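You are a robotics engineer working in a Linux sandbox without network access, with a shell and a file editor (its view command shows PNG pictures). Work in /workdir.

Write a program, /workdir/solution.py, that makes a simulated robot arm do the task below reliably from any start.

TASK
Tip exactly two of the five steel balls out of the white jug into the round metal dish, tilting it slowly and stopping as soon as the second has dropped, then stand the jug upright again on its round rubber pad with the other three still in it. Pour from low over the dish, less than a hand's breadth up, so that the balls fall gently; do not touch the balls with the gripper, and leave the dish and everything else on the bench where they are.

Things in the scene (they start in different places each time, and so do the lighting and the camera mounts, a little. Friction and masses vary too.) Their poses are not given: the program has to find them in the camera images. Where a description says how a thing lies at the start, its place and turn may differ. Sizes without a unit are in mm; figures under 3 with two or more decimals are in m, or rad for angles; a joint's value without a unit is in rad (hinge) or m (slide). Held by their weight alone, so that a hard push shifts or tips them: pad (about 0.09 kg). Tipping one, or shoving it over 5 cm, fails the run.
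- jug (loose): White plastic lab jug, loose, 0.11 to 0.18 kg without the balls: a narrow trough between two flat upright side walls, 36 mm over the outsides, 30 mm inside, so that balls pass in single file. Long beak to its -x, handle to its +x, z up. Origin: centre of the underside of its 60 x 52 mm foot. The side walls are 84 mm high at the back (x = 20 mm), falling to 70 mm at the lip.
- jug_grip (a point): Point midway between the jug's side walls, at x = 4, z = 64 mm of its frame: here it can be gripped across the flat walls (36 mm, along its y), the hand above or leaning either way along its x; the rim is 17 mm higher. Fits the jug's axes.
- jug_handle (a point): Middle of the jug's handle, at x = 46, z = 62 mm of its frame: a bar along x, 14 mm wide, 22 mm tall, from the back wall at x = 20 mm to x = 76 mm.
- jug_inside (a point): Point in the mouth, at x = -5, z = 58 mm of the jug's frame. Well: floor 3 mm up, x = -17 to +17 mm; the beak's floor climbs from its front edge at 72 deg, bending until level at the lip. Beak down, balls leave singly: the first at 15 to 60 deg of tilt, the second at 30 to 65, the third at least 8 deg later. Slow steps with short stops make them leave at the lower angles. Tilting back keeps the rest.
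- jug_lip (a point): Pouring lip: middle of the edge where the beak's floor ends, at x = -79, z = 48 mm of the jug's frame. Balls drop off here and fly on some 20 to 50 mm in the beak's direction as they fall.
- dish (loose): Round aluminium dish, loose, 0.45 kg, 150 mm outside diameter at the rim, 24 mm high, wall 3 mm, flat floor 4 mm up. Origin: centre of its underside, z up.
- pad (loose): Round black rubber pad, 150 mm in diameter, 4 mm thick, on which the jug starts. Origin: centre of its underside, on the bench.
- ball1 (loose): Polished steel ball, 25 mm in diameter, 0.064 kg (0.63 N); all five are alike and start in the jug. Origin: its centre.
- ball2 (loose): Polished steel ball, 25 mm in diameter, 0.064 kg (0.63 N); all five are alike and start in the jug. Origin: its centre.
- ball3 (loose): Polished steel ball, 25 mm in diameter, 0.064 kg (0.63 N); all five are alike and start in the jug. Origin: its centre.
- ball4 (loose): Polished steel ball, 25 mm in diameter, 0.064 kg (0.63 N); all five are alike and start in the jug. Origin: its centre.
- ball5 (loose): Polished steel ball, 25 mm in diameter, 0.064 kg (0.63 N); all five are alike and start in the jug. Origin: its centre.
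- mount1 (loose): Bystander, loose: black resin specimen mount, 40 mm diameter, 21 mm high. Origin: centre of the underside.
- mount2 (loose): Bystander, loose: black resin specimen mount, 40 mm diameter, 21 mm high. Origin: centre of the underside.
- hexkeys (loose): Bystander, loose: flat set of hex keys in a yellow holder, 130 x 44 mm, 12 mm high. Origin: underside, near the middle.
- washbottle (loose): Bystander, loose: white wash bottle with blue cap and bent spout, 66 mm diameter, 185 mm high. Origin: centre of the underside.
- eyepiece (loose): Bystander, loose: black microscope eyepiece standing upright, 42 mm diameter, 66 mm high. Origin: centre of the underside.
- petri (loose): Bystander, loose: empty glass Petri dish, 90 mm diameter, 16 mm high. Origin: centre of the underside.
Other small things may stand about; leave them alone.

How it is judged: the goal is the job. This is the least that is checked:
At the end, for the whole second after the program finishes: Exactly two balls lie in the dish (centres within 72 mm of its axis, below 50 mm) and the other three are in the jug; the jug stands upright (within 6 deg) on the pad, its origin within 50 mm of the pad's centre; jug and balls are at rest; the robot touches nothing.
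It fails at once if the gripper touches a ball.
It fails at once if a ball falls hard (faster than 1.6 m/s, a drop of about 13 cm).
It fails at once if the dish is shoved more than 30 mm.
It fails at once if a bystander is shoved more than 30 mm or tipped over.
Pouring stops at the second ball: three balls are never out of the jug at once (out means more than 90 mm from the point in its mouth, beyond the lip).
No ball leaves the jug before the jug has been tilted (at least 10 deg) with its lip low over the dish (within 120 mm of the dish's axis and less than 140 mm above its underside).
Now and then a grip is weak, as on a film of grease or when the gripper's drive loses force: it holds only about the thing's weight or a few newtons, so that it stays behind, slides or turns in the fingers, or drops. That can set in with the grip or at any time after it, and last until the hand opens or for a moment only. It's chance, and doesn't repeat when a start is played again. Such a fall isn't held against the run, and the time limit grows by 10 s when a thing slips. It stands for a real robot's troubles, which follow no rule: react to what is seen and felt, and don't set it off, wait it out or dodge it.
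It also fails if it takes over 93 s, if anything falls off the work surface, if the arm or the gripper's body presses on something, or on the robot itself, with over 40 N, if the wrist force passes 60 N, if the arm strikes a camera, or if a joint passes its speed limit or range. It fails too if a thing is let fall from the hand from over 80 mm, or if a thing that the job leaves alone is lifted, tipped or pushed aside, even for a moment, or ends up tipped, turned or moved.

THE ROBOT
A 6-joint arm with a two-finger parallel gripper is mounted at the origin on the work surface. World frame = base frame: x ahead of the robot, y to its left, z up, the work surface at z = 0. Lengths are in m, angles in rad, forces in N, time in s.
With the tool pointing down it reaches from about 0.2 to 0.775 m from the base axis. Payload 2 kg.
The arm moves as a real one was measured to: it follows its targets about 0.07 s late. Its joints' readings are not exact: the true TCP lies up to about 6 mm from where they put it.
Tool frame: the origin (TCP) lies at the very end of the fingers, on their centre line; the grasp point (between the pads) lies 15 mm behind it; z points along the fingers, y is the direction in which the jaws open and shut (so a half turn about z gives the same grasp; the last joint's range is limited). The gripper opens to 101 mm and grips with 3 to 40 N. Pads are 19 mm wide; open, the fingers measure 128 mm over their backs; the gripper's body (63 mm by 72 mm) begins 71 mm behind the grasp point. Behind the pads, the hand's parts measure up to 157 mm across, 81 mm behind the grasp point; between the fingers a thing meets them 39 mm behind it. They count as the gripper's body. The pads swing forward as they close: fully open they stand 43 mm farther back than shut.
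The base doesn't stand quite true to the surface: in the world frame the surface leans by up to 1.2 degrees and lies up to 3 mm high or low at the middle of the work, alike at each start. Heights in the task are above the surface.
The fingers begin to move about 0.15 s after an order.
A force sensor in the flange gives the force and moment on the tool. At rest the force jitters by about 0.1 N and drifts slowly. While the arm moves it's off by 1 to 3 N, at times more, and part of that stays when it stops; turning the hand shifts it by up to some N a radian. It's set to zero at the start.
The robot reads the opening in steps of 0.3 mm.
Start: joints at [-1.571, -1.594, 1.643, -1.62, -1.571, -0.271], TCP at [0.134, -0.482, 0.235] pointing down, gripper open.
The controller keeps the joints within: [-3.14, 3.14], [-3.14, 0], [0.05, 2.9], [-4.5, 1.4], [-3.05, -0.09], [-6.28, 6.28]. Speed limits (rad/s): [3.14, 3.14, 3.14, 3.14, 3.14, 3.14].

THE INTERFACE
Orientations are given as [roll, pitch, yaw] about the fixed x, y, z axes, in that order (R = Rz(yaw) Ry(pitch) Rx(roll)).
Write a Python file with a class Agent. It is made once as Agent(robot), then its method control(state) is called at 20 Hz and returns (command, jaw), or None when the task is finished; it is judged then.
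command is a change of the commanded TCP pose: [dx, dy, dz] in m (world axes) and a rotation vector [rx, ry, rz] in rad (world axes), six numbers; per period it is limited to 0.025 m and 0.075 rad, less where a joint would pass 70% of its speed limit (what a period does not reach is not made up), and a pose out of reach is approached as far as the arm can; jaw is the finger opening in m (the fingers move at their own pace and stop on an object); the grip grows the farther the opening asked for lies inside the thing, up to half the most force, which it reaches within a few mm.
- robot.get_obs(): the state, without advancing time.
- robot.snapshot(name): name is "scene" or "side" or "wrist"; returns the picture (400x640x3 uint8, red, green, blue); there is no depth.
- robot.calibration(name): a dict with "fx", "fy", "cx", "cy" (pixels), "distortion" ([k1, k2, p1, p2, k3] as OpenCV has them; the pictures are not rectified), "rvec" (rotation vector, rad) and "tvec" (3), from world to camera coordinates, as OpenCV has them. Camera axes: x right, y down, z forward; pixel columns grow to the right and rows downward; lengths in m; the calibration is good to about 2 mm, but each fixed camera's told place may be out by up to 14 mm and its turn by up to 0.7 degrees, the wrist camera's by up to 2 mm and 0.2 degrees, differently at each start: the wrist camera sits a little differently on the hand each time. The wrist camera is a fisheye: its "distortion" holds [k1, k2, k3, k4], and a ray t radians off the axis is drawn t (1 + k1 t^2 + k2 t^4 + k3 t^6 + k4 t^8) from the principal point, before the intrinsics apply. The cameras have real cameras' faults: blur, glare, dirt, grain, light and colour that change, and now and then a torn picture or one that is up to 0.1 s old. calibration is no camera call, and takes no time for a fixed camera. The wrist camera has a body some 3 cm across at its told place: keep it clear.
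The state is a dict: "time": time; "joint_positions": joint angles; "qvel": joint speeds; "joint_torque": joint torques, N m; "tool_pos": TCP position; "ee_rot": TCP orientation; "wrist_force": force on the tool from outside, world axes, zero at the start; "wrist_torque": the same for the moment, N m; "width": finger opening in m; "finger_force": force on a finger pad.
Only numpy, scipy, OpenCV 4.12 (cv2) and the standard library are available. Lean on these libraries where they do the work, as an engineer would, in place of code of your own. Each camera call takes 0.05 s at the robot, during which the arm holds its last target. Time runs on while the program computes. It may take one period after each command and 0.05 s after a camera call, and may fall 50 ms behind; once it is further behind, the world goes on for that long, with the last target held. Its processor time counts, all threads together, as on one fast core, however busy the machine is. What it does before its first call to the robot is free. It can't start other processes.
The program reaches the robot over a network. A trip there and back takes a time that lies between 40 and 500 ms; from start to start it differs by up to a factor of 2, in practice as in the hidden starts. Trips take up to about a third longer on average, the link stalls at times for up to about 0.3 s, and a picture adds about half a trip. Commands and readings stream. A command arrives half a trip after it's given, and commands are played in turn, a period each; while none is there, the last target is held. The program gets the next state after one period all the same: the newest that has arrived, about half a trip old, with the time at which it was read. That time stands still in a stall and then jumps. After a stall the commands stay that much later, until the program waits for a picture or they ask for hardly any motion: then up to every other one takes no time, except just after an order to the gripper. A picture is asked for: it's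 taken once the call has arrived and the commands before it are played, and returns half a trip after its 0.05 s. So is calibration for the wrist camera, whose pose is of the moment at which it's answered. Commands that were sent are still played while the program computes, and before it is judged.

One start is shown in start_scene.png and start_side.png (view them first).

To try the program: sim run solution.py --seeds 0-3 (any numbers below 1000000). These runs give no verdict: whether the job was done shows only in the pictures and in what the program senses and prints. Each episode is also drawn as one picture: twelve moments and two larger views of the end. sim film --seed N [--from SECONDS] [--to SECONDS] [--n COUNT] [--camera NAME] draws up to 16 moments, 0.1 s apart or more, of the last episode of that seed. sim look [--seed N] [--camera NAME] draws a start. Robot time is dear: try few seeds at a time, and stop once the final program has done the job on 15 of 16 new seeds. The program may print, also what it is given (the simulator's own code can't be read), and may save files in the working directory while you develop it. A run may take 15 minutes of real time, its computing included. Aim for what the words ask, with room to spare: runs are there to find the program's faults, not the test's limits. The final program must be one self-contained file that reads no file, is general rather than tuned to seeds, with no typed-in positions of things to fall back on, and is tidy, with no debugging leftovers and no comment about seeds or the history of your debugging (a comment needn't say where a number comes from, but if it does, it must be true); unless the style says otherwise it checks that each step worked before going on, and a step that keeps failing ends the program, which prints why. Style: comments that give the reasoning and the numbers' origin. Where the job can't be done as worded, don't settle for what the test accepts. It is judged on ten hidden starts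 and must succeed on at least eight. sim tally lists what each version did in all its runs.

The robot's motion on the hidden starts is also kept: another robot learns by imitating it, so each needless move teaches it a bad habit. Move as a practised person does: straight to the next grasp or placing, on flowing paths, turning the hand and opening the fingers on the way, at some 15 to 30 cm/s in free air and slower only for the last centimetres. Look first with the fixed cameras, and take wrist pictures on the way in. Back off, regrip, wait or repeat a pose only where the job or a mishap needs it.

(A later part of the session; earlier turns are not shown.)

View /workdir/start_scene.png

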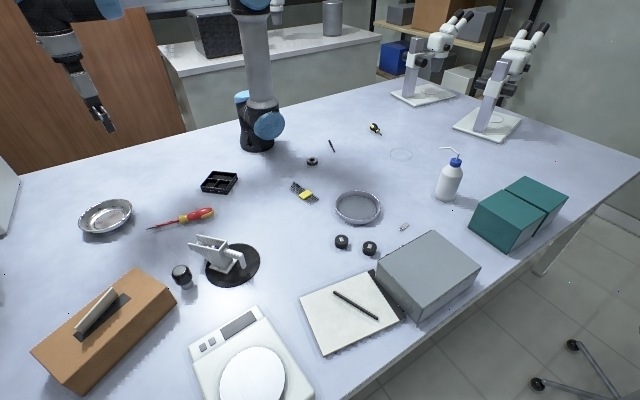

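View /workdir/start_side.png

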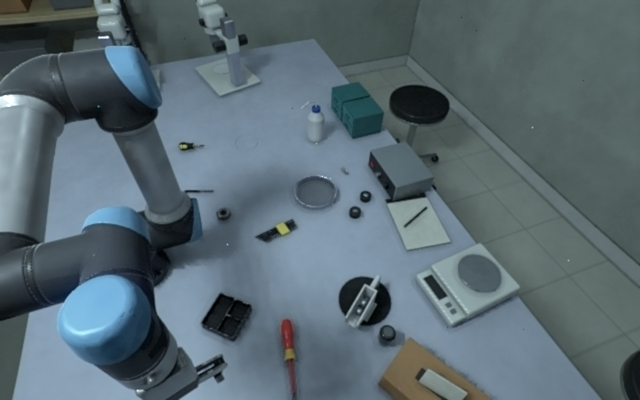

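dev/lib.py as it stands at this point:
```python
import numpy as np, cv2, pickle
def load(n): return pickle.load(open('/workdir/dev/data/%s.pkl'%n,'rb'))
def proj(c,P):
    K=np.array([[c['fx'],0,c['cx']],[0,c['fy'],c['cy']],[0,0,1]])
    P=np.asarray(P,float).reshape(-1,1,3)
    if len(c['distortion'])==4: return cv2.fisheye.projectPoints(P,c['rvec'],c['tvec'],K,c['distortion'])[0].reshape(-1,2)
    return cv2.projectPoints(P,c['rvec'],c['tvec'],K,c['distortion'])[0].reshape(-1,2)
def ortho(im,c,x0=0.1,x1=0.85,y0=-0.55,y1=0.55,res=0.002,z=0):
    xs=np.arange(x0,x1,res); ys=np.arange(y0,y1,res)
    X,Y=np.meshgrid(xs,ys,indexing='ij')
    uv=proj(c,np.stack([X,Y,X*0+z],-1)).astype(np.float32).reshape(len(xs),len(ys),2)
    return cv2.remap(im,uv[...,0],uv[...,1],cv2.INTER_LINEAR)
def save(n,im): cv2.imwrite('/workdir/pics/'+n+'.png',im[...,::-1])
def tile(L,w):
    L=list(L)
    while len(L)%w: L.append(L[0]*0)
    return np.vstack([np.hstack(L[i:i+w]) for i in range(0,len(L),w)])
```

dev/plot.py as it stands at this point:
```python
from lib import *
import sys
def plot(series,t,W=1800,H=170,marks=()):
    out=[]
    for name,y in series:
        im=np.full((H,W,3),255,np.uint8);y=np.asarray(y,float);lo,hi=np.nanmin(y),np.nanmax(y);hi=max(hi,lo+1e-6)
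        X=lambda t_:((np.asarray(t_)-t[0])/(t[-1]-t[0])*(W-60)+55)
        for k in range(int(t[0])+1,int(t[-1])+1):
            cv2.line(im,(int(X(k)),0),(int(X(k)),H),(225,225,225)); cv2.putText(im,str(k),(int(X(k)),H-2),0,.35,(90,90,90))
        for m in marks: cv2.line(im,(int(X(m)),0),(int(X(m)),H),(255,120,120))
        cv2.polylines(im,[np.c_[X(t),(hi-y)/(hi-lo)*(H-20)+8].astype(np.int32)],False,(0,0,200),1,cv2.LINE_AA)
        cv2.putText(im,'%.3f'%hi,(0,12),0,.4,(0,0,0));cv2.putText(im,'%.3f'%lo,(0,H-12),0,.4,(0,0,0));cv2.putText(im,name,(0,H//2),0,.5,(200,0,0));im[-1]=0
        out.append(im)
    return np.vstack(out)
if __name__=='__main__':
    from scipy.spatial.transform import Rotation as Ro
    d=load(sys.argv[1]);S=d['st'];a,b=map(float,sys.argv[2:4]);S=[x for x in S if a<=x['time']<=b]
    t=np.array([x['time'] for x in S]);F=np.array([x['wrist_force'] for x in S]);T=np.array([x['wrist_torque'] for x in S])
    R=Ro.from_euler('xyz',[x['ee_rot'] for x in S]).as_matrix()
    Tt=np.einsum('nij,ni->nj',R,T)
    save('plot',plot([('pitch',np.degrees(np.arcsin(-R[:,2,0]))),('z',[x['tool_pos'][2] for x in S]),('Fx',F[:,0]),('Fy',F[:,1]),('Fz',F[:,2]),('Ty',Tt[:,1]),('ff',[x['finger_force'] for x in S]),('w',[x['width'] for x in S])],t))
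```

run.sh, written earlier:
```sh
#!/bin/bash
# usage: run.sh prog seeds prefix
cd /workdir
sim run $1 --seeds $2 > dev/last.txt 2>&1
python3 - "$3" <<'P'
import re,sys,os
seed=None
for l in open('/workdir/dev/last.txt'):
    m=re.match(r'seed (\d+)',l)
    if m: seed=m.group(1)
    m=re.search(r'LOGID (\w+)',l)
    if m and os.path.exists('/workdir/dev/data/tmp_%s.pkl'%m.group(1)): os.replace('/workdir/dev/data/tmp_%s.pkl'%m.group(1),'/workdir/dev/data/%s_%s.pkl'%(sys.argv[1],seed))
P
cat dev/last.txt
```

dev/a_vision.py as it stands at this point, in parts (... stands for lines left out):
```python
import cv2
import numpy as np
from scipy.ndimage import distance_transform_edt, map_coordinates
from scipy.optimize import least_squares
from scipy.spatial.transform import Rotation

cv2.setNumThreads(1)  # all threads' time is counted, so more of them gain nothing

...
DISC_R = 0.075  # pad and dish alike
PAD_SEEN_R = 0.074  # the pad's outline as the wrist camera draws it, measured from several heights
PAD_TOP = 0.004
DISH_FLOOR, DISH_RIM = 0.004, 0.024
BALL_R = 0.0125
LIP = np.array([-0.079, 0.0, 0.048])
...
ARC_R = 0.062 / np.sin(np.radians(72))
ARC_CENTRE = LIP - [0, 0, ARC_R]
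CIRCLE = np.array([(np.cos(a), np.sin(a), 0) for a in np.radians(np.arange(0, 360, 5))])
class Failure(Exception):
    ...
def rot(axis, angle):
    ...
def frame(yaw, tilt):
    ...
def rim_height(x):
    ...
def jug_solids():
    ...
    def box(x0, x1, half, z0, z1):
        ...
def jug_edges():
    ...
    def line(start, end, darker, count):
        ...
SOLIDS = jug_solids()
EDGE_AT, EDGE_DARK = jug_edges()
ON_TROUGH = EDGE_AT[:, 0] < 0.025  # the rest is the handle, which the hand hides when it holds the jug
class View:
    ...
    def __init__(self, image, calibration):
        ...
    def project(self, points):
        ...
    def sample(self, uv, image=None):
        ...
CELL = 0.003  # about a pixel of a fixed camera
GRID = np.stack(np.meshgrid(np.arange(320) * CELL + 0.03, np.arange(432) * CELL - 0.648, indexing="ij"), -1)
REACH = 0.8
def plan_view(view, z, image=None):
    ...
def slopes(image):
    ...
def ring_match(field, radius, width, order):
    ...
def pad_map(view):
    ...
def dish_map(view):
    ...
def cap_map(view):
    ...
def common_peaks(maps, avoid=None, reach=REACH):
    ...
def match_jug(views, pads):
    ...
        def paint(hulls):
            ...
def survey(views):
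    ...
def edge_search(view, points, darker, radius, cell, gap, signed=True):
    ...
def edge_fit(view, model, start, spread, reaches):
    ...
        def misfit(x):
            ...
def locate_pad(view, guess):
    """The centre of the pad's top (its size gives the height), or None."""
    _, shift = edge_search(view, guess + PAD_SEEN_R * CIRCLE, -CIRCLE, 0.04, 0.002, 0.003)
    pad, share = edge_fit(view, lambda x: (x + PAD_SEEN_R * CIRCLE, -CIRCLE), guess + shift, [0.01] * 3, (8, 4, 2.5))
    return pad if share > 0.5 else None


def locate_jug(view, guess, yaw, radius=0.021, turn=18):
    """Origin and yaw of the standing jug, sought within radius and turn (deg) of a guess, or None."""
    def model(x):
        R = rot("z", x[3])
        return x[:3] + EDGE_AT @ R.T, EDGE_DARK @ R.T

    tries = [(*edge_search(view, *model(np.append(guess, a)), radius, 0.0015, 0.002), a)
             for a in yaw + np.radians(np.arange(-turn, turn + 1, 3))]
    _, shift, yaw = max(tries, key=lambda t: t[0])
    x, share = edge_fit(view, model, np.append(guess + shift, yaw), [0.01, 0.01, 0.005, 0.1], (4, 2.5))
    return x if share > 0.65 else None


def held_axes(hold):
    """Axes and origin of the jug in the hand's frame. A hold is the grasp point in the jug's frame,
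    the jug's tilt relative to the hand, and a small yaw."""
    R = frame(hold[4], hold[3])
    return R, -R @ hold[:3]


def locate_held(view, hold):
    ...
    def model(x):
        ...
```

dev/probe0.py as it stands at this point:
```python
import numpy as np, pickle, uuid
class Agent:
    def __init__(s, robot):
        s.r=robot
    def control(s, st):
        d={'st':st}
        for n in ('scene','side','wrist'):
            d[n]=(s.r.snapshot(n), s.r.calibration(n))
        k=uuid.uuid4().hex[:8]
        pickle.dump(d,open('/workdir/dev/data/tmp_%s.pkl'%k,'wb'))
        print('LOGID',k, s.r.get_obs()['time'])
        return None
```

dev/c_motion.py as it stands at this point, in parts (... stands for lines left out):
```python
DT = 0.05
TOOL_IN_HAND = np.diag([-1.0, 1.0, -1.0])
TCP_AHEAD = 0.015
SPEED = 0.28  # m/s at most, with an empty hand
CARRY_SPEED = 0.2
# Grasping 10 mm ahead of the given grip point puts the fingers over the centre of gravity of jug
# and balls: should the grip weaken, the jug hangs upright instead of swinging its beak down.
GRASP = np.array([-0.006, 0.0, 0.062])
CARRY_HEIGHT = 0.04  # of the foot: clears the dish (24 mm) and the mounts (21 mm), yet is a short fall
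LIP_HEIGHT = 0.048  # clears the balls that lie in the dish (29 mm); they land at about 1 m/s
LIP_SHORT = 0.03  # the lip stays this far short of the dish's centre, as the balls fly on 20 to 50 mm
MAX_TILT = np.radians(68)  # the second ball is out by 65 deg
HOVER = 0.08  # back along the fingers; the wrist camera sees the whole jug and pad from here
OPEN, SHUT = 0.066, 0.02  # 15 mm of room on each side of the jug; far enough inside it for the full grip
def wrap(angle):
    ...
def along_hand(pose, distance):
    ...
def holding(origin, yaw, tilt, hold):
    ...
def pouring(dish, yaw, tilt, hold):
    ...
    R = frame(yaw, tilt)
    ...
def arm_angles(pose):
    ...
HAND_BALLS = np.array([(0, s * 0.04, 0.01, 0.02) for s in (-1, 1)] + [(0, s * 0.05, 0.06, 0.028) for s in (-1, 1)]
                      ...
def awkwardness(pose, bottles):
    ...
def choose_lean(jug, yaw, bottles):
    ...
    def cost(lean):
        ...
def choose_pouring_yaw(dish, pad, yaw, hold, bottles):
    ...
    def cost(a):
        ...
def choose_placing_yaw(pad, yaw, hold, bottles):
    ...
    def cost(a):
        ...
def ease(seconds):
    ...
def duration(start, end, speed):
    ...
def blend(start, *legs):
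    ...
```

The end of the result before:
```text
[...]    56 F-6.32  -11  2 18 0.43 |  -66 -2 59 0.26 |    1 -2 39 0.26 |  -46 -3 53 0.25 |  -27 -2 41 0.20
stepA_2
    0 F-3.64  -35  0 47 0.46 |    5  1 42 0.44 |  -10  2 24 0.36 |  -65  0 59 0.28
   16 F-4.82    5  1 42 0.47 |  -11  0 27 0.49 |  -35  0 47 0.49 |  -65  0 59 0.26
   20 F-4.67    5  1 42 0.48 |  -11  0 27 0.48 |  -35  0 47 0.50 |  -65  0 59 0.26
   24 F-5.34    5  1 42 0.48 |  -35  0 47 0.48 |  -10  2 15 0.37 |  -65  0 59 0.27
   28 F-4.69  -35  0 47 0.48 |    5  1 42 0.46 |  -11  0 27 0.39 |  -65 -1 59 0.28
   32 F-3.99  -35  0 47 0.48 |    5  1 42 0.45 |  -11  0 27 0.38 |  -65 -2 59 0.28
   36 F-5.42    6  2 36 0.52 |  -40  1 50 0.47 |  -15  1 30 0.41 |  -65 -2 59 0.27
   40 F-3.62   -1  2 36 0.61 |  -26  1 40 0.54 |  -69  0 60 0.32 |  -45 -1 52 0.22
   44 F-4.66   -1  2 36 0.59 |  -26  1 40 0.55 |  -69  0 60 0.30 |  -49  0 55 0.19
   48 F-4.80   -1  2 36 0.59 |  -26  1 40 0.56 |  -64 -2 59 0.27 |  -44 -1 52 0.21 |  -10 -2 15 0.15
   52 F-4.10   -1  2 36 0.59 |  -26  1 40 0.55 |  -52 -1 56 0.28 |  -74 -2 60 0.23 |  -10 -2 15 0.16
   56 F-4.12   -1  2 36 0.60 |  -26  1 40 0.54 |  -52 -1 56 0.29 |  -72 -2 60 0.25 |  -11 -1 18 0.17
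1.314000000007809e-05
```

```bash
cd /workdir/dev; cat > b_balls.py <<'E'


def search_held(view, hold):
    """Like locate_held, for a jug that may have slid or turned far between the fingers."""
    slides = np.mgrid[-16:17:2.0, :1, -6:40:3.0].reshape(3, -1).T / 1000 + [GRASP[0], hold[1], GRASP[2]]
    best = (-1, hold)
    for lean in np.radians(np.arange(-50, 50, 6)):
        R = frame(hold[4], lean)
        points = (EDGE_AT[ON_TROUGH] - slides[:, None]) @ R.T
        uv = view.project(points)
        middle = points[len(points) // 2]
        across = view.project(middle + 0.0015 * EDGE_DARK[ON_TROUGH] @ R.T) - view.project(middle)
        score = np.tanh((view.sample(uv - across) - view.sample(uv + across)) / 0.15).mean(1)
        if score.max() > best[0]:
            best = (score.max(), np.r_[slides[score.argmax()], lean, hold[4]])
    return locate_held(view, best[1])


def locate_dish(view, guess):
    """The dish's origin, sought near a guess, or None."""
    rim = guess + [0, 0, DISH_RIM] + (DISC_R - 0.0015) * CIRCLE
    inside = view.project(rim)[:, 1] > 10  # the far side is above the picture's top
    score, shift = edge_search(view, rim[inside], CIRCLE[inside], 0.024, 0.001, 0.002, signed=False)
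    return guess + shift if score > 0.5 else None


def ball_places():
    """Where a ball can rest in the jug: in the well or piled over it, or on the beak's floor."""
    x, z = np.mgrid[-24:6.1:1.0, 15:62:3.0].reshape(2, -1) / 1000
    free = np.hypot(x - ARC_CENTRE[0], z - ARC_CENTRE[2]) > ARC_R + BALL_R - 0.002
    slope = np.radians(np.arange(20, 46, 0.75))
    x = np.r_[x[free], ARC_CENTRE[0] + (ARC_R + BALL_R) * np.sin(slope)]
    z = np.r_[z[free], ARC_CENTRE[2] + (ARC_R + BALL_R) * np.cos(slope)]
    return np.vstack([np.c_[x, np.full_like(x, y), z] for y in np.linspace(-0.003, 0.003, 7)])


BALL_PLACES = ball_places()


def find_balls(view, centres, count):
    """Picks the centres that best explain round outlines in the picture: [(index, score)].
    Polished steel mirrors anything, so either side of an outline may be the brighter; what tells
    is a sharp edge that follows the circle for some way. Shading is slow and is filtered out."""
    uv = view.project(centres)
    radius = view.K[0, 0] * BALL_R / np.linalg.norm(centres - view.eye, axis=1)
    around = CIRCLE[::2, :2]
    outline = uv[:, None] + radius[:, None, None] * around
    slope = slopes(view.log)
    slope = np.dstack([slope.imag, slope.real]).astype(np.float32)
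    slope = view.sample(outline, slope - cv2.GaussianBlur(slope, (0, 0), 2.5))
    radial = abs(uniform_filter1d((slope * around).sum(2), 5, mode="wrap"))
    sideways = uniform_filter1d(abs(slope[..., 0] * around[:, 1] - slope[..., 1] * around[:, 0]), 5, mode="wrap")
    support = radial / (radial + 2 * sideways + 0.004)
    weight = np.tile(0.3 + abs(around[:, 1]), (len(uv), 1))  # left and right, the jug's walls mimic an outline
    doubt = 0.2 * weight[0].sum()  # keeps a short piece of outline from scoring high
    free = np.ones(len(uv), bool)
    found = []
    for _ in range(count):
        score = free * (support * weight).sum(1) / (weight.sum(1) + doubt)
        best = score.argmax()
        found.append((best, score[best]))
        free &= np.linalg.norm(uv - uv[best], axis=1) > radius[best]
        weight[np.linalg.norm(outline - uv[best], axis=2) < radius[best] + 2] = 0
    return found


def pile_discs(view, hold):
    R, origin = held_axes(hold)
    return [(BALL_PLACES[i], score) for i, score in find_balls(view, origin + BALL_PLACES @ R.T, 3)]


def pile_is_large(view, hold):
    return min(score for _, score in pile_discs(view, hold)) > 0.33


def pile_pattern(view, hold):
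    """The inside of the trough, rid of brightness and contrast, for telling whether balls have moved."""
    R, origin = held_axes(hold)
    x, y = np.mgrid[-60:16:0.5, -11:11:0.5] / 1000
    patch = view.sample(view.project(origin + np.dstack([x, y, np.full_like(x, 0.045)]) @ R.T))
    patch = np.tanh((cv2.GaussianBlur(patch, (0, 0), 1.5) - cv2.GaussianBlur(patch, (0, 0), 5)) / 0.04)
    return ((patch - patch.mean()) / np.linalg.norm(patch - patch.mean())).ravel()
E
sed -i 's/from scipy.ndimage import .*/from scipy.ndimage import uniform_filter1d/' a_vision.py
sed -i 's/^GRASP = np.array(\[-0.006, 0.0, 0.062\])/GRASP = np.array([-0.006, 0.0, 0.063])/' c_motion.py
cat > d_agent.py <<'E'


# ---------------------------------------------------------------- the job

class Slip(Exception):
    """The grip has weakened, or the jug has moved in it."""


class Agent:
    """The job is written as generators that yield one (command, jaw) per period."""

    def __init__(self, robot):
        self.robot = robot
        self.jaw = OPEN
        self.hold = None  # how the jug sits in the hand; None while it stands
        self.rescuing = False  # the grip is known to be poor and the jug is being put down
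        self.poured = False
        self.job = self.run()

    def control(self, state):
        self.state = state
        try:
            return next(self.job, None)
        except Failure as reason:
            print(f"Giving up at {state['time']:.1f} s: {reason}")
            return None

    def run(self):
        self.look_around()
        for _ in range(6):
            try:
                if self.hold is None:
                    yield from self.pick()
                if not self.poured:
                    yield from self.pour()
                yield from self.set_down(self.pad)
                yield from self.let_go()
                if (yield from self.stands_on_pad()):
                    print(f"Done at {self.state['time']:.1f} s")
                    return
            except Slip as reason:
                print(f"Slip at {self.state['time']:.1f} s: {reason}")
                yield from self.recover()
        raise Failure("the jug keeps slipping")

    # ---- moving

    def command(self, pose):
        """One period's step to a pose."""
        R = frame(*pose[3:]) @ TOOL_IN_HAND
        tcp = pose[:3] + TCP_AHEAD * R[:, 2]
        step = np.r_[tcp - self.tcp, Rotation.from_matrix(R @ self.tool.T).as_rotvec()]
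        self.rate, self.pose, self.tcp, self.tool = pose - self.pose, pose, tcp, R
        return step, self.jaw

    def follow(self, poses):
        """Steps through poses, feeling the grip all the while: it is some 20 N when sound."""
        for pose in poses:
            if self.hold is not None:
                if self.state["width"] < 0.031:
                    raise Slip("the fingers have lost the jug")
                if self.state["finger_force"] < 12 and not self.rescuing:
                    raise Slip(f"the grip fell to {self.state['finger_force']:.0f} N")
            yield self.command(pose)

    def move(self, pose, speed):
        yield from self.follow(blend(self.pose, (pose - self.pose, 0, duration(self.pose, pose, speed))))

    def wait_for(self, done, seconds):
        """Holds still until done() or the time is up; returns done()."""
        for _ in range(round(seconds / DT)):
            if done():
                break
            yield from self.follow([self.pose])
        return done()

    def measured_pose(self):
        tool = Rotation.from_euler("xyz", self.state["ee_rot"]).as_matrix()
        hand = tool @ TOOL_IN_HAND
        return np.r_[self.state["tool_pos"] - TCP_AHEAD * tool[:, 2],
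                     np.arctan2(-hand[0, 1], hand[1, 1]), np.arctan2(hand[2, 0], hand[2, 2])]

    def adopt_measured_pose(self):
        self.tcp = np.array(self.state["tool_pos"])
        self.tool = Rotation.from_euler("xyz", self.state["ee_rot"]).as_matrix()

    def arrive(self):
        """Lets the arm catch up with its target. The controller does not make up what it had to cut
        from a step, so if the arm stays short, it is led the rest of the way."""
        def there():
            return np.linalg.norm(self.state["tool_pos"] - self.tcp) < 0.001

        for _ in range(2):
            if (yield from self.wait_for(there, 1.5)):
                return
            target, self.pose = self.pose, self.measured_pose()
            self.pose[3] = target[3] + wrap(self.pose[3] - target[3])
            self.adopt_measured_pose()
            yield from self.move(target, 0.1)
        raise Failure("the arm does not reach its target")

    # ---- looking

    def look_around(self):
        """Finds things with the fixed cameras and notes how the wrist camera sits on the hand."""
        self.pose = self.measured_pose()
        self.rate = np.zeros(5)
        self.adopt_measured_pose()
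        wrist = self.robot.calibration("wrist")
        R = Rotation.from_rotvec(wrist["rvec"])
        self.wrist = dict(wrist, rvec=(R * Rotation.from_matrix(frame(*self.pose[3:]))).as_rotvec(),
                          tvec=R.apply(self.pose[:3]) + wrist["tvec"])
        for _ in range(4):  # a picture may be torn
            found = survey([View(self.robot.snapshot(n), self.robot.calibration(n)) for n in ("scene", "side")])
            if found:
                self.pad, self.jug, self.jug_yaw, self.dish, self.bottles = found
                self.first_look = True
                return
        raise Failure("the fixed cameras do not show the jug on its pad and the dish")

    def look(self):
        """A wrist picture, as a view in the hand's frame."""
        return View(self.robot.snapshot("wrist"), self.wrist)

    def in_world(self, view):
        """The same view in the world's frame; true when the arm has arrived."""
        view, hand = copy.copy(view), frame(*self.pose[3:])
        view.R, view.eye = view.R @ hand.T, self.pose[:3] + hand @ view.eye
        return view

    def find_jug(self):
        """Updates the standing jug's pose from the hover; the first time also the pad's and the dish's."""
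        for attempt in range(4):
            view = self.in_world(self.look())
            if self.first_look:
                pad = locate_pad(view, self.pad)
                if pad is None:
                    continue
                # The fixed cameras' error is much the same for all that they have seen.
                error = pad - self.pad
                self.pad, self.jug, self.dish, self.bottles = pad, self.jug + error, self.dish + error, self.bottles + error[:2]
                self.first_look = False
            found = locate_jug(view, self.jug, self.jug_yaw, wide=attempt > 0)
            if found is not None:
                on_pad = np.linalg.norm(found[:2] - self.pad[:2]) < DISC_R + 0.02
                self.jug, self.jug_yaw = np.r_[found[:2], self.pad[2] - (0 if on_pad else PAD_TOP)], found[3]
                return
        raise Failure("the wrist camera finds no upright jug")

    def look_in_hand(self):
        """A wrist picture and the hold that it shows, or None for a hold if it shows no jug."""
        for attempt in range(3):
            view = self.look()
            hold, share = locate_held(view, self.hold)
            if share < 0.65 and attempt > 0:
                hold, share = max((hold, share), search_held(view, self.hold), key=lambda fit: fit[1])
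            if share > (0.65 if attempt == 0 else 0.45):
                return view, hold
        return view, None

    def has_shifted(self, hold):
        """Well beyond what the camera's mounting and the fit account for (2 mm and 2 deg each)."""
        return np.linalg.norm((hold - self.hold)[[0, 2]]) > 0.006 or abs(hold[3] - self.hold[3]) > np.radians(7)

    def check_hold(self):
        """Grease does not show in the finger force, so the hold is checked by eye: (view, hold seen)."""
        for _ in range(2):
            view, hold = self.look_in_hand()
            if hold is None:
                return view, self.hold
            if not self.has_shifted(hold):
                return view, hold
        raise Slip("the jug has moved between the fingers")

    # ---- the steps

    def held_jug(self):
        """Origin, yaw and tilt of the jug in the hand."""
        yaw, tilt = self.pose[3], self.pose[4] + self.hold[3]
        return self.pose[:3] - frame(yaw, tilt) @ (self.hold[:3] * [1, 0, 1]), yaw, tilt

    def pick(self):
        hold = np.r_[GRASP, choose_lean(self.jug, self.jug_yaw, self.bottles), 0]
        self.jug_yaw = self.pose[3] + wrap(self.jug_yaw - self.pose[3])
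        hover = along_hand(holding(self.jug, self.jug_yaw, 0, hold), HOVER)
        if np.abs(hover - self.pose).max() > 0.02:
            yield from self.move(hover, SPEED)
            yield from self.arrive()
            self.find_jug()

        # In along the fingers; whatever the picture has corrected is made up before they reach the rim.
        grasp = holding(self.jug, self.jug_yaw, 0, hold)
        hover = along_hand(grasp, HOVER)
        aligning = duration(self.pose, hover, 0.15)
        path = blend(self.pose, (hover - self.pose, 0, aligning), (grasp - hover, max(aligning - 0.45, 0), 1.0))
        yield from self.follow(path[:-2])
        self.jaw = SHUT  # the fingers start 0.15 s late
        yield from self.follow(path[-2:])
        gripped = yield from self.wait_for(lambda: self.state["finger_force"] > 12, 1.2)
        self.hold = hold
        if not gripped or abs(self.state["width"] - 0.036) > 0.004:
            raise Slip("no sound grip across the jug's walls")
        yield from self.move(self.pose + [0, 0, self.dish[2] + CARRY_HEIGHT - self.jug[2], 0, 0], 0.15)
        self.check_hold()

    def pour(self):
        origin, yaw, tilt = self.held_jug()
        if np.linalg.norm(pouring(self.dish, yaw, tilt, self.hold) - self.pose) > 0.01:
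            yaw, tilt = choose_pouring_yaw(self.dish, self.pad, yaw, self.hold, self.bottles), 0
            target = pouring(self.dish, yaw, 0, self.hold)
            change, seconds = target - self.pose, duration(self.pose, target, CARRY_SPEED)
            turn = change * [0, 0, 0, 1, 0]  # begun late, when the handle is clear of what stands round the pad
            yield from self.follow(blend(self.pose, (change - turn, 0, seconds), (turn, 0.25, seconds - 0.15)))
        view, seen = self.check_hold()
        if tilt == 0:
            dish = locate_dish(self.in_world(view), self.dish)
            self.log_dish(dish)
            if dish is not None:
                self.dish = dish
        pattern = pile_pattern(view, seen)

        while True:
            step = next(size for below, size in TILT_STEPS if np.degrees(tilt) < below)
            if tilt > MAX_TILT:
                yield from self.tilt_to(0, 1.8)
                raise Failure("the balls do not leave the jug")
            tilt += np.radians(step)
            yield from self.tilt_to(tilt, max(0.2, step / 10))
            large = False
            for _ in range(3):
                view, seen = self.check_hold()
                now = pile_pattern(view, seen)
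                self.log_pile(tilt, view, seen, now @ pattern)
                if now @ pattern > 0.85 or pile_is_large(view, seen):
                    pattern, large = now, True
                    break
                yield from self.follow([self.pose] * 2)
            if not large:
                break
        self.poured = True
        yield from self.tilt_to(0, 1.4)
        self.check_hold()
        self.log_fixed()

    def tilt_to(self, tilt, seconds):
        """Tilts about the lip, and on the way makes up any offset from the pouring pose."""
        _, yaw, start = self.held_jug()
        offset = self.pose - pouring(self.dish, yaw, start, self.hold)
        yield from self.follow([pouring(self.dish, yaw, start + (tilt - start) * u, self.hold) + offset * (1 - u)
                                for u in ease(seconds)])

    def set_down(self, place, turn=True):
        """Carries the jug to a place and lowers it until the place takes its weight."""
        yaw = choose_placing_yaw(place, self.pose[3], self.hold, self.bottles) if turn else self.pose[3]
        above = holding(place + [0, 0, 0.002], yaw, 0, self.hold)
        down = (above - self.pose) * [0, 0, 1, 0, 0]
        seconds = duration(self.pose, above - down, CARRY_SPEED)
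        yield from self.follow(blend(self.pose, (above - down - self.pose, 0, seconds), (down, max(seconds - 0.35, 0), 0.8)))
        # The jug weighs 3 N or more, and the force is steady to 0.5 N at this creeping pace.
        free = self.state["wrist_force"][2]
        for _ in range(14):
            if self.state["wrist_force"][2] - free > 2:
                break
            yield from self.follow([self.pose - [0, 0, 0.0004, 0, 0]])

    def let_go(self):
        """Opens, backs out along the fingers and sees where the jug stands."""
        self.jug, self.jug_yaw, _ = self.held_jug()
        self.jug[2] = self.pad[2]
        lean = self.hold[3]
        self.hold, self.jaw, self.rescuing = None, OPEN, False
        if not (yield from self.wait_for(lambda: self.state["width"] > 0.045, 1.5)):
            raise Failure("the fingers do not open")
        hover = along_hand(holding(self.jug, self.jug_yaw, 0, np.r_[GRASP, lean]), HOVER)
        yield from self.move(hover, SPEED)
        yield from self.arrive()
        self.find_jug()

    def stands_on_pad(self):
        return np.linalg.norm(self.jug - self.pad) < 0.035
        yield

    def recover(self):
        """Stops, sees what has become of the jug, and leaves it soundly held or standing free."""
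        lost_at = self.measured_pose()
        for share in (0.6, 0.3, 0.1, 0):
            yield self.command(self.pose + self.rate * share)
        self.rescuing = True
        for _ in range(4):
            hold = self.look_in_hand()[1] if self.state["width"] > 0.031 else None
            yield self.command(self.pose)
            if hold is None or self.state["width"] < 0.031:
                break
            if not self.has_shifted(hold) and self.state["finger_force"] > 12:
                self.rescuing = False
                return
            self.hold = hold
            origin, yaw, tilt = self.held_jug()
            if origin[2] - 0.03 * abs(np.sin(tilt)) < self.pad[2] + 0.003:
                break
            try:
                over_pad = np.linalg.norm((origin - self.pad)[:2]) < 0.035
                if not over_pad:
                    yield from self.move(holding(np.r_[origin[:2], self.dish[2] + CARRY_HEIGHT], yaw, 0, hold), CARRY_SPEED)
                yield from self.set_down(np.r_[origin[:2], self.pad[2]] if over_pad else self.pad, not over_pad)
                break
            except Slip:
                for share in (0.6, 0.3, 0.1, 0):
                    yield self.command(self.pose + self.rate * share)
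        yield from self.let_go()


TILT_STEPS = ((1, 14), (27, 2), (90, 1))
E
python3 - <<'E'
s=open('a_vision.py').read()
s=s.replace("import cv2\n","import copy\n\nimport cv2\n",1)
a=s.index('def locate_jug');b=s.index('def held_axes')
s=s[:a]+'''def locate_jug(view, guess, yaw, wide):
    """Origin and yaw of the standing jug, or None. It is sought within 2 cm and 18 deg of the guess;
    if wide, within 6 cm and 36 deg, for a jug that has been dropped."""
    def model(x):
        R = rot("z", x[3])
        return x[:3] + EDGE_AT @ R.T, EDGE_DARK @ R.T

    tiles = guess + np.mgrid[-1:2, -1:2, :1].reshape(3, -1).T * 0.042 if wide else [guess]
    tries = []
    for tile in tiles:
        for a in yaw + np.radians(np.arange(-6, 7) * 3 if not wide else np.arange(-9, 10) * 4):
            score, shift = edge_search(view, *model(np.append(tile, a)), 0.021, 0.0015, 0.002)
            tries.append((score, np.append(tile + shift, a)))
    x, share = edge_fit(view, model, max(tries, key=lambda t: t[0])[1], [0.01, 0.01, 0.005, 0.1], (4, 2.5))
    print('jugshare',round(share,2))
    return x if share > 0.55 else None


'''+s[b:]
open('a_vision.py','w').write(s)
E
cat > devwrap.py <<'E'

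import pickle, uuid, traceback
Base=Agent
class Proxy:
    def __init__(s,r,a): s.r,s.a=r,a
    def __getattr__(s,n): return getattr(s.r,n)
    def snapshot(s,n):
        im=s.r.snapshot(n);a=s.a
        hold=getattr(a,'hold',None); pose=getattr(a,'pose',None)
        tag='hover' if hold is None else int(round(np.degrees(pose[4]+hold[3])))
        a.log['pics'].append((n,tag,im,s.r.calibration(n) if n!='wrist' else None,s.r.get_obs(),len(a.log['st']),
            dict(pose=pose,hold=hold,**{k:np.copy(getattr(a,k,0)) for k in('pad','jug','jug_yaw','dish','poured')})))
        return im
class Agent(Base):
    def __init__(s,robot):
        s.log={'st':[],'pics':[],'cmd':[]}; s.inj=None
        Base.__init__(s,Proxy(robot,s))
    def log_dish(s,d): print('dish corr',None if d is None else np.round(d-s.dish,4))
    def log_pile(s,tilt,view,seen,c):
        if c<.85: print('  tilt %.0f corr %.2f'%(np.degrees(tilt),c),[(round(p[0]*1000),round(float(sc),2)) for p,sc in pile_discs(view,seen)])
    def log_fixed(s):
        if FIXED:
            for n in ('scene','side'): s.robot.snapshot(n)
    def control(s,st):
        s.log['st'].append(st)
        try: c=Base.control(s,st)
        except Exception: traceback.print_exc(); c=None
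        if c is None:
            k=uuid.uuid4().hex[:8]; pickle.dump(s.log,open('/workdir/dev/data/tmp_%s.pkl'%k,'wb')); print('LOGID',k)
            return None
        s.log['cmd'].append(c)
        return inject(s,st,c)
def inject(s,st,c): return c
FIXED=1
E
cat > build.sh <<'E'
cd /workdir/dev; cat a_vision.py b_balls.py c_motion.py d_agent.py > core.py; cat core.py devwrap.py $1 > devsol.py
E
bash build.sh; ./run.sh dev/devsol.py 7-10 f1 | grep -v drawn;  ./run.sh dev/devsol.py 0 f1 | grep -v drawn
```

```text
seed 7: ran (24.51 s, 0.78 s of it while the program computed)
  peaks (forces smoothed over 0.04 s; joint_speed as a share of its limit): {'wrist_N': 9.23, 'joint_speed': 0.48}
  printed:
    jugshare 0.92
    dish corr [-0.005 -0.006  0.   ]
      tilt 14 corr 0.78 [(-13, 0.52), (6, 0.57), (-35, 0.5)]
      tilt 28 corr 0.84 [(-13, 0.53), (5, 0.6), (-35, 0.51)]
      tilt 35 corr 0.25 [(6, 0.52), (-16, 0.5), (-40, 0.47)]
      tilt 36 corr 0.02 [(1, 0.62), (-27, 0.51), (-52, 0.23)]
      tilt 36 corr 0.01 [(-4, 0.57), (-30, 0.5), (-42, 0.27)]
      tilt 36 corr -0.00 [(-5, 0.59), (-30, 0.5), (-42, 0.26)]
    jugshare 0.96
    Done at 23.0 s
    LOGID 4df5124c
seed 8: ran (23.22 s, 0.71 s of it while the program computed)
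  peaks (forces smoothed over 0.04 s; joint_speed as a share of its limit): {'wrist_N': 23.73, 'joint_speed': 0.57}
  printed:
    jugshare 0.92
    dish corr [-0.003  0.002  0.   ]
      tilt 36 corr 0.56 [(-15, 0.56), (6, 0.56), (-39, 0.41)]
      tilt 37 corr -0.05 [(2, 0.49), (-52, 0.42), (-27, 0.34)]
      tilt 38 corr 0.63 [(3, 0.48), (-28, 0.38), (-52, 0.25)]
      tilt 38 corr 0.63 [(3, 0.5), (-28, 0.38), (-52, 0.26)]
      tilt 38 corr 0.65 [(2, 0.49), (-28, 0.36), (-51, 0.26)]
    jugshare 0.99
    Done at 21.7 s
    LOGID 22a1b373
seed 9: ran (25.09 s, 0.6 s of it while the program computed)
  peaks (forces smoothed over 0.04 s; joint_speed as a share of its limit): {'wrist_N': 6.74, 'joint_speed': 0.57}
  printed:
    jugshare 0.94
    dish corr [-0.003  0.011  0.   ]
      tilt 37 corr 0.14 [(-20, 0.46), (-44, 0.5), (4, 0.45)]
      tilt 38 corr 0.13 [(-6, 0.44), (-31, 0.41), (-47, 0.24)]
      tilt 38 corr 0.13 [(-31, 0.42), (-4, 0.41), (-47, 0.26)]
      tilt 38 corr 0.15 [(-7, 0.47), (-31, 0.43), (6, 0.25)]
    jugshare 0.94
    Done at 23.6 s
    LOGID 1c8e1afe
seed 10: ran (24.31 s, 0.75 s of it while the program computed)
  peaks (forces smoothed over 0.04 s; joint_speed as a share of its limit): {'wrist_N': 11.51, 'joint_speed': 0.54}
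  printed:
    jugshare 0.96
    dish corr [-0.003  0.003  0.   ]
      tilt 14 corr 0.82 [(-34, 0.51), (-11, 0.48), (6, 0.53)]
      tilt 37 corr 0.68 [(-15, 0.55), (5, 0.5), (-40, 0.5)]
      tilt 38 corr -0.04 [(-51, 0.55), (4, 0.54), (-26, 0.38)]
      tilt 39 corr 0.16 [(1, 0.52), (-26, 0.43), (-11, 0.28)]
      tilt 39 corr 0.15 [(2, 0.5), (-27, 0.43), (-11, 0.27)]
      tilt 39 corr 0.09 [(1, 0.5), (-27, 0.44), (-12, 0.25)]
    jugshare 0.95
    Done at 22.8 s
    LOGID b434fe19
4 run
seed 0: ran (6.73 s, 1.03 s of it while the program computed)
  peaks (forces smoothed over 0.04 s; joint_speed as a share of its limit): {'wrist_N': 0.79, 'joint_speed': 0.56}
  printed:
    jugshare 0.51
    jugshare 0.53
    jugshare 0.53
    jugshare 0.52
    Giving up at 4.2 s: the wrist camera finds no upright jug
    LOGID d3f71a10
1 run
```

```bash
cd /workdir/dev; python3 - <<'E'
from lib import *
d=load('f1_0');im=d['pics'][2][2];save('z',cv2.resize(im,None,fx=2.5,fy=2.5,interpolation=cv2.INTER_CUBIC))
E
python3 plot.py f1_8 15 24; ls -t ../pics | head -8
```

View /workdir/pics/z.png

View /workdir/pics/plot.png

```text
plot.png
z.png
film_56_0.png
film_55_10.png
film_55_9.png
film_55_8.png
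film_55_7.png
film_51_3.png
```

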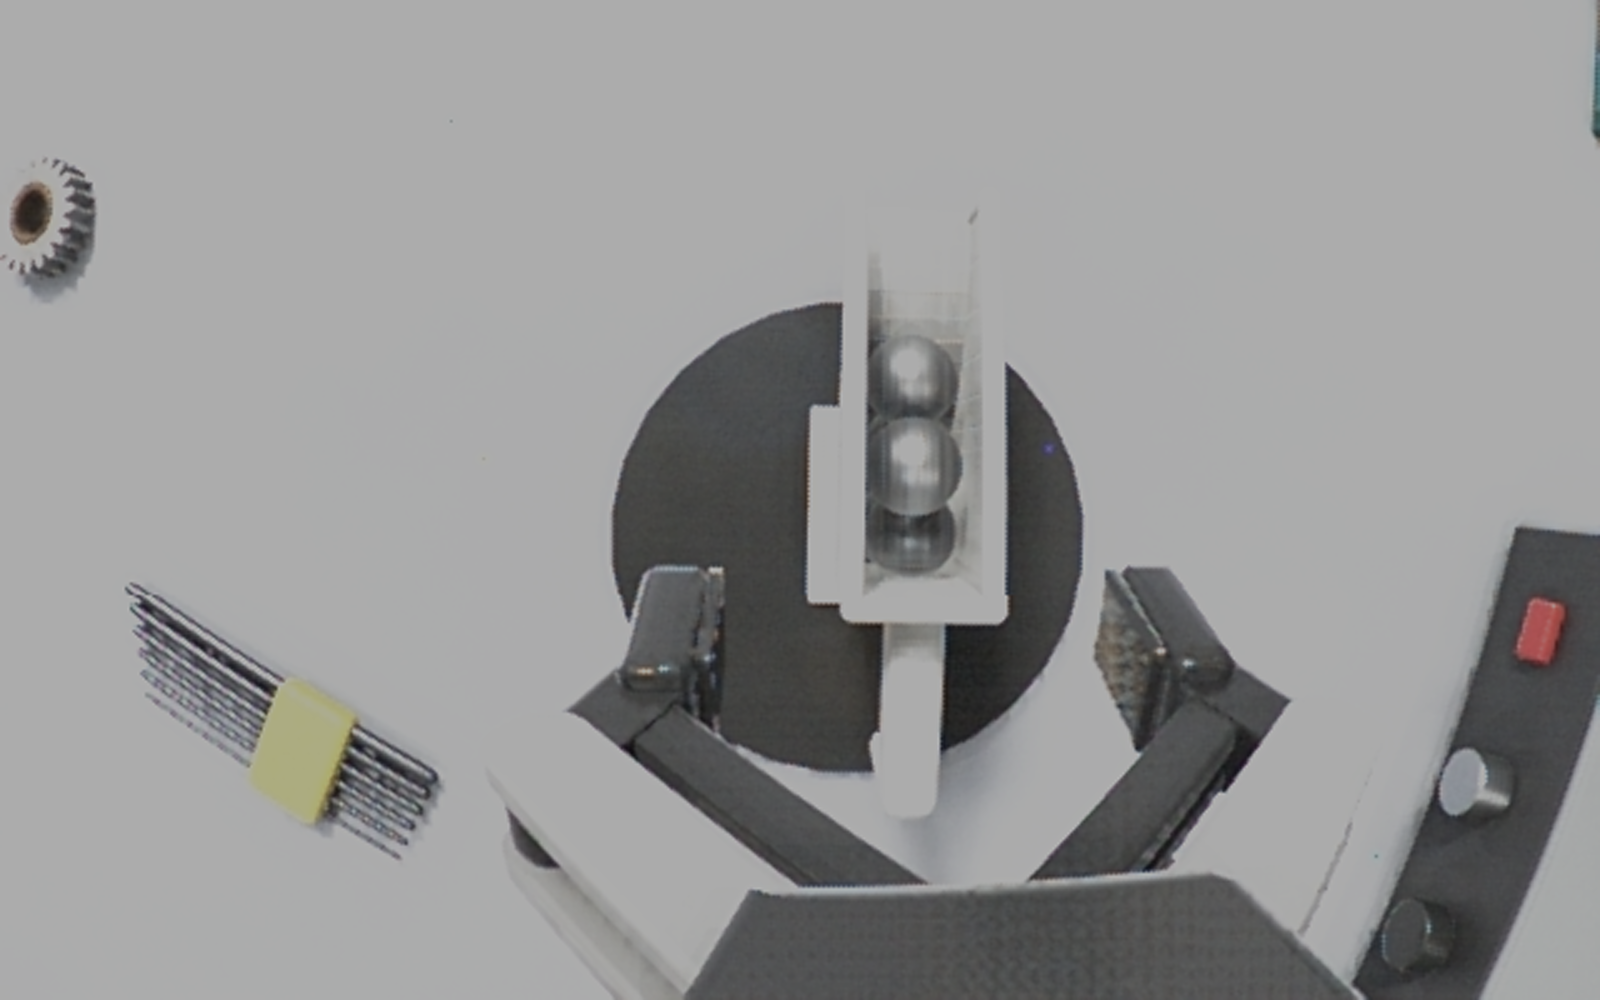

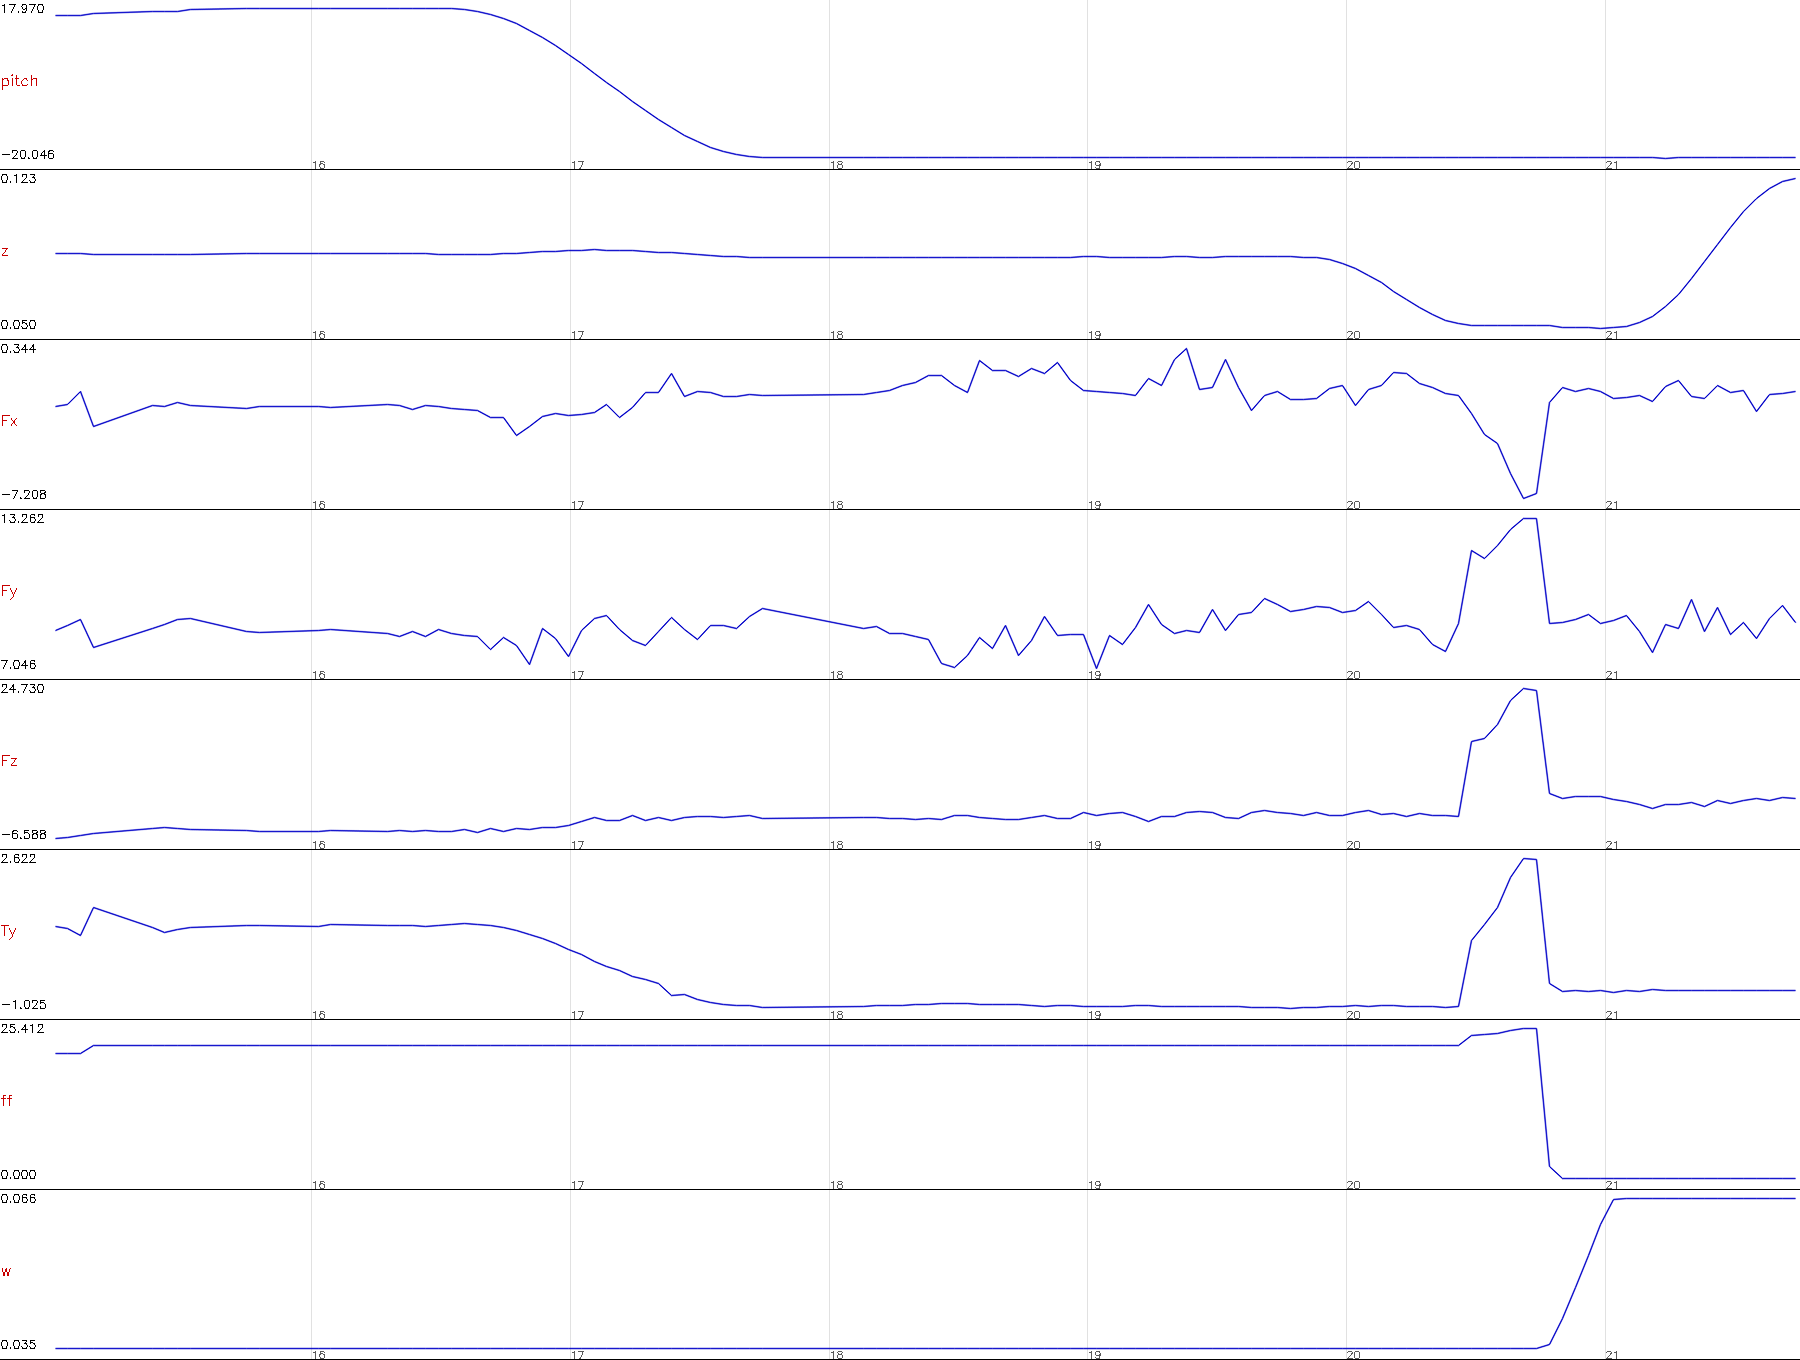

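```bash
cd /workdir/dev; cat > dishv.py <<'E'
from lib import *
import sys
L=[]
for n in sys.argv[1:]:
  d=load(n);P=d['pics']
  W=[p for p in P if p[0]=='wrist' and p[6]['poured'] and p[6]['hold'] is not None]
  row=[W[0][2][:330,190:520]]
  for p in [p for p in P if p[0]!='wrist'][-2:]:
    u,v=proj(p[3],p[6]['dish'])[0].astype(int)
    row.append(cv2.resize(p[2][v-40:v+40,u-40:u+40],(330,330),interpolation=cv2.INTER_CUBIC))
  L+=row
save('z',tile(L,6))
E
python3 dishv.py f1_{7,8,9,10}
```

View /workdir/pics/z.png

View /workdir/pics/film_55_9.png

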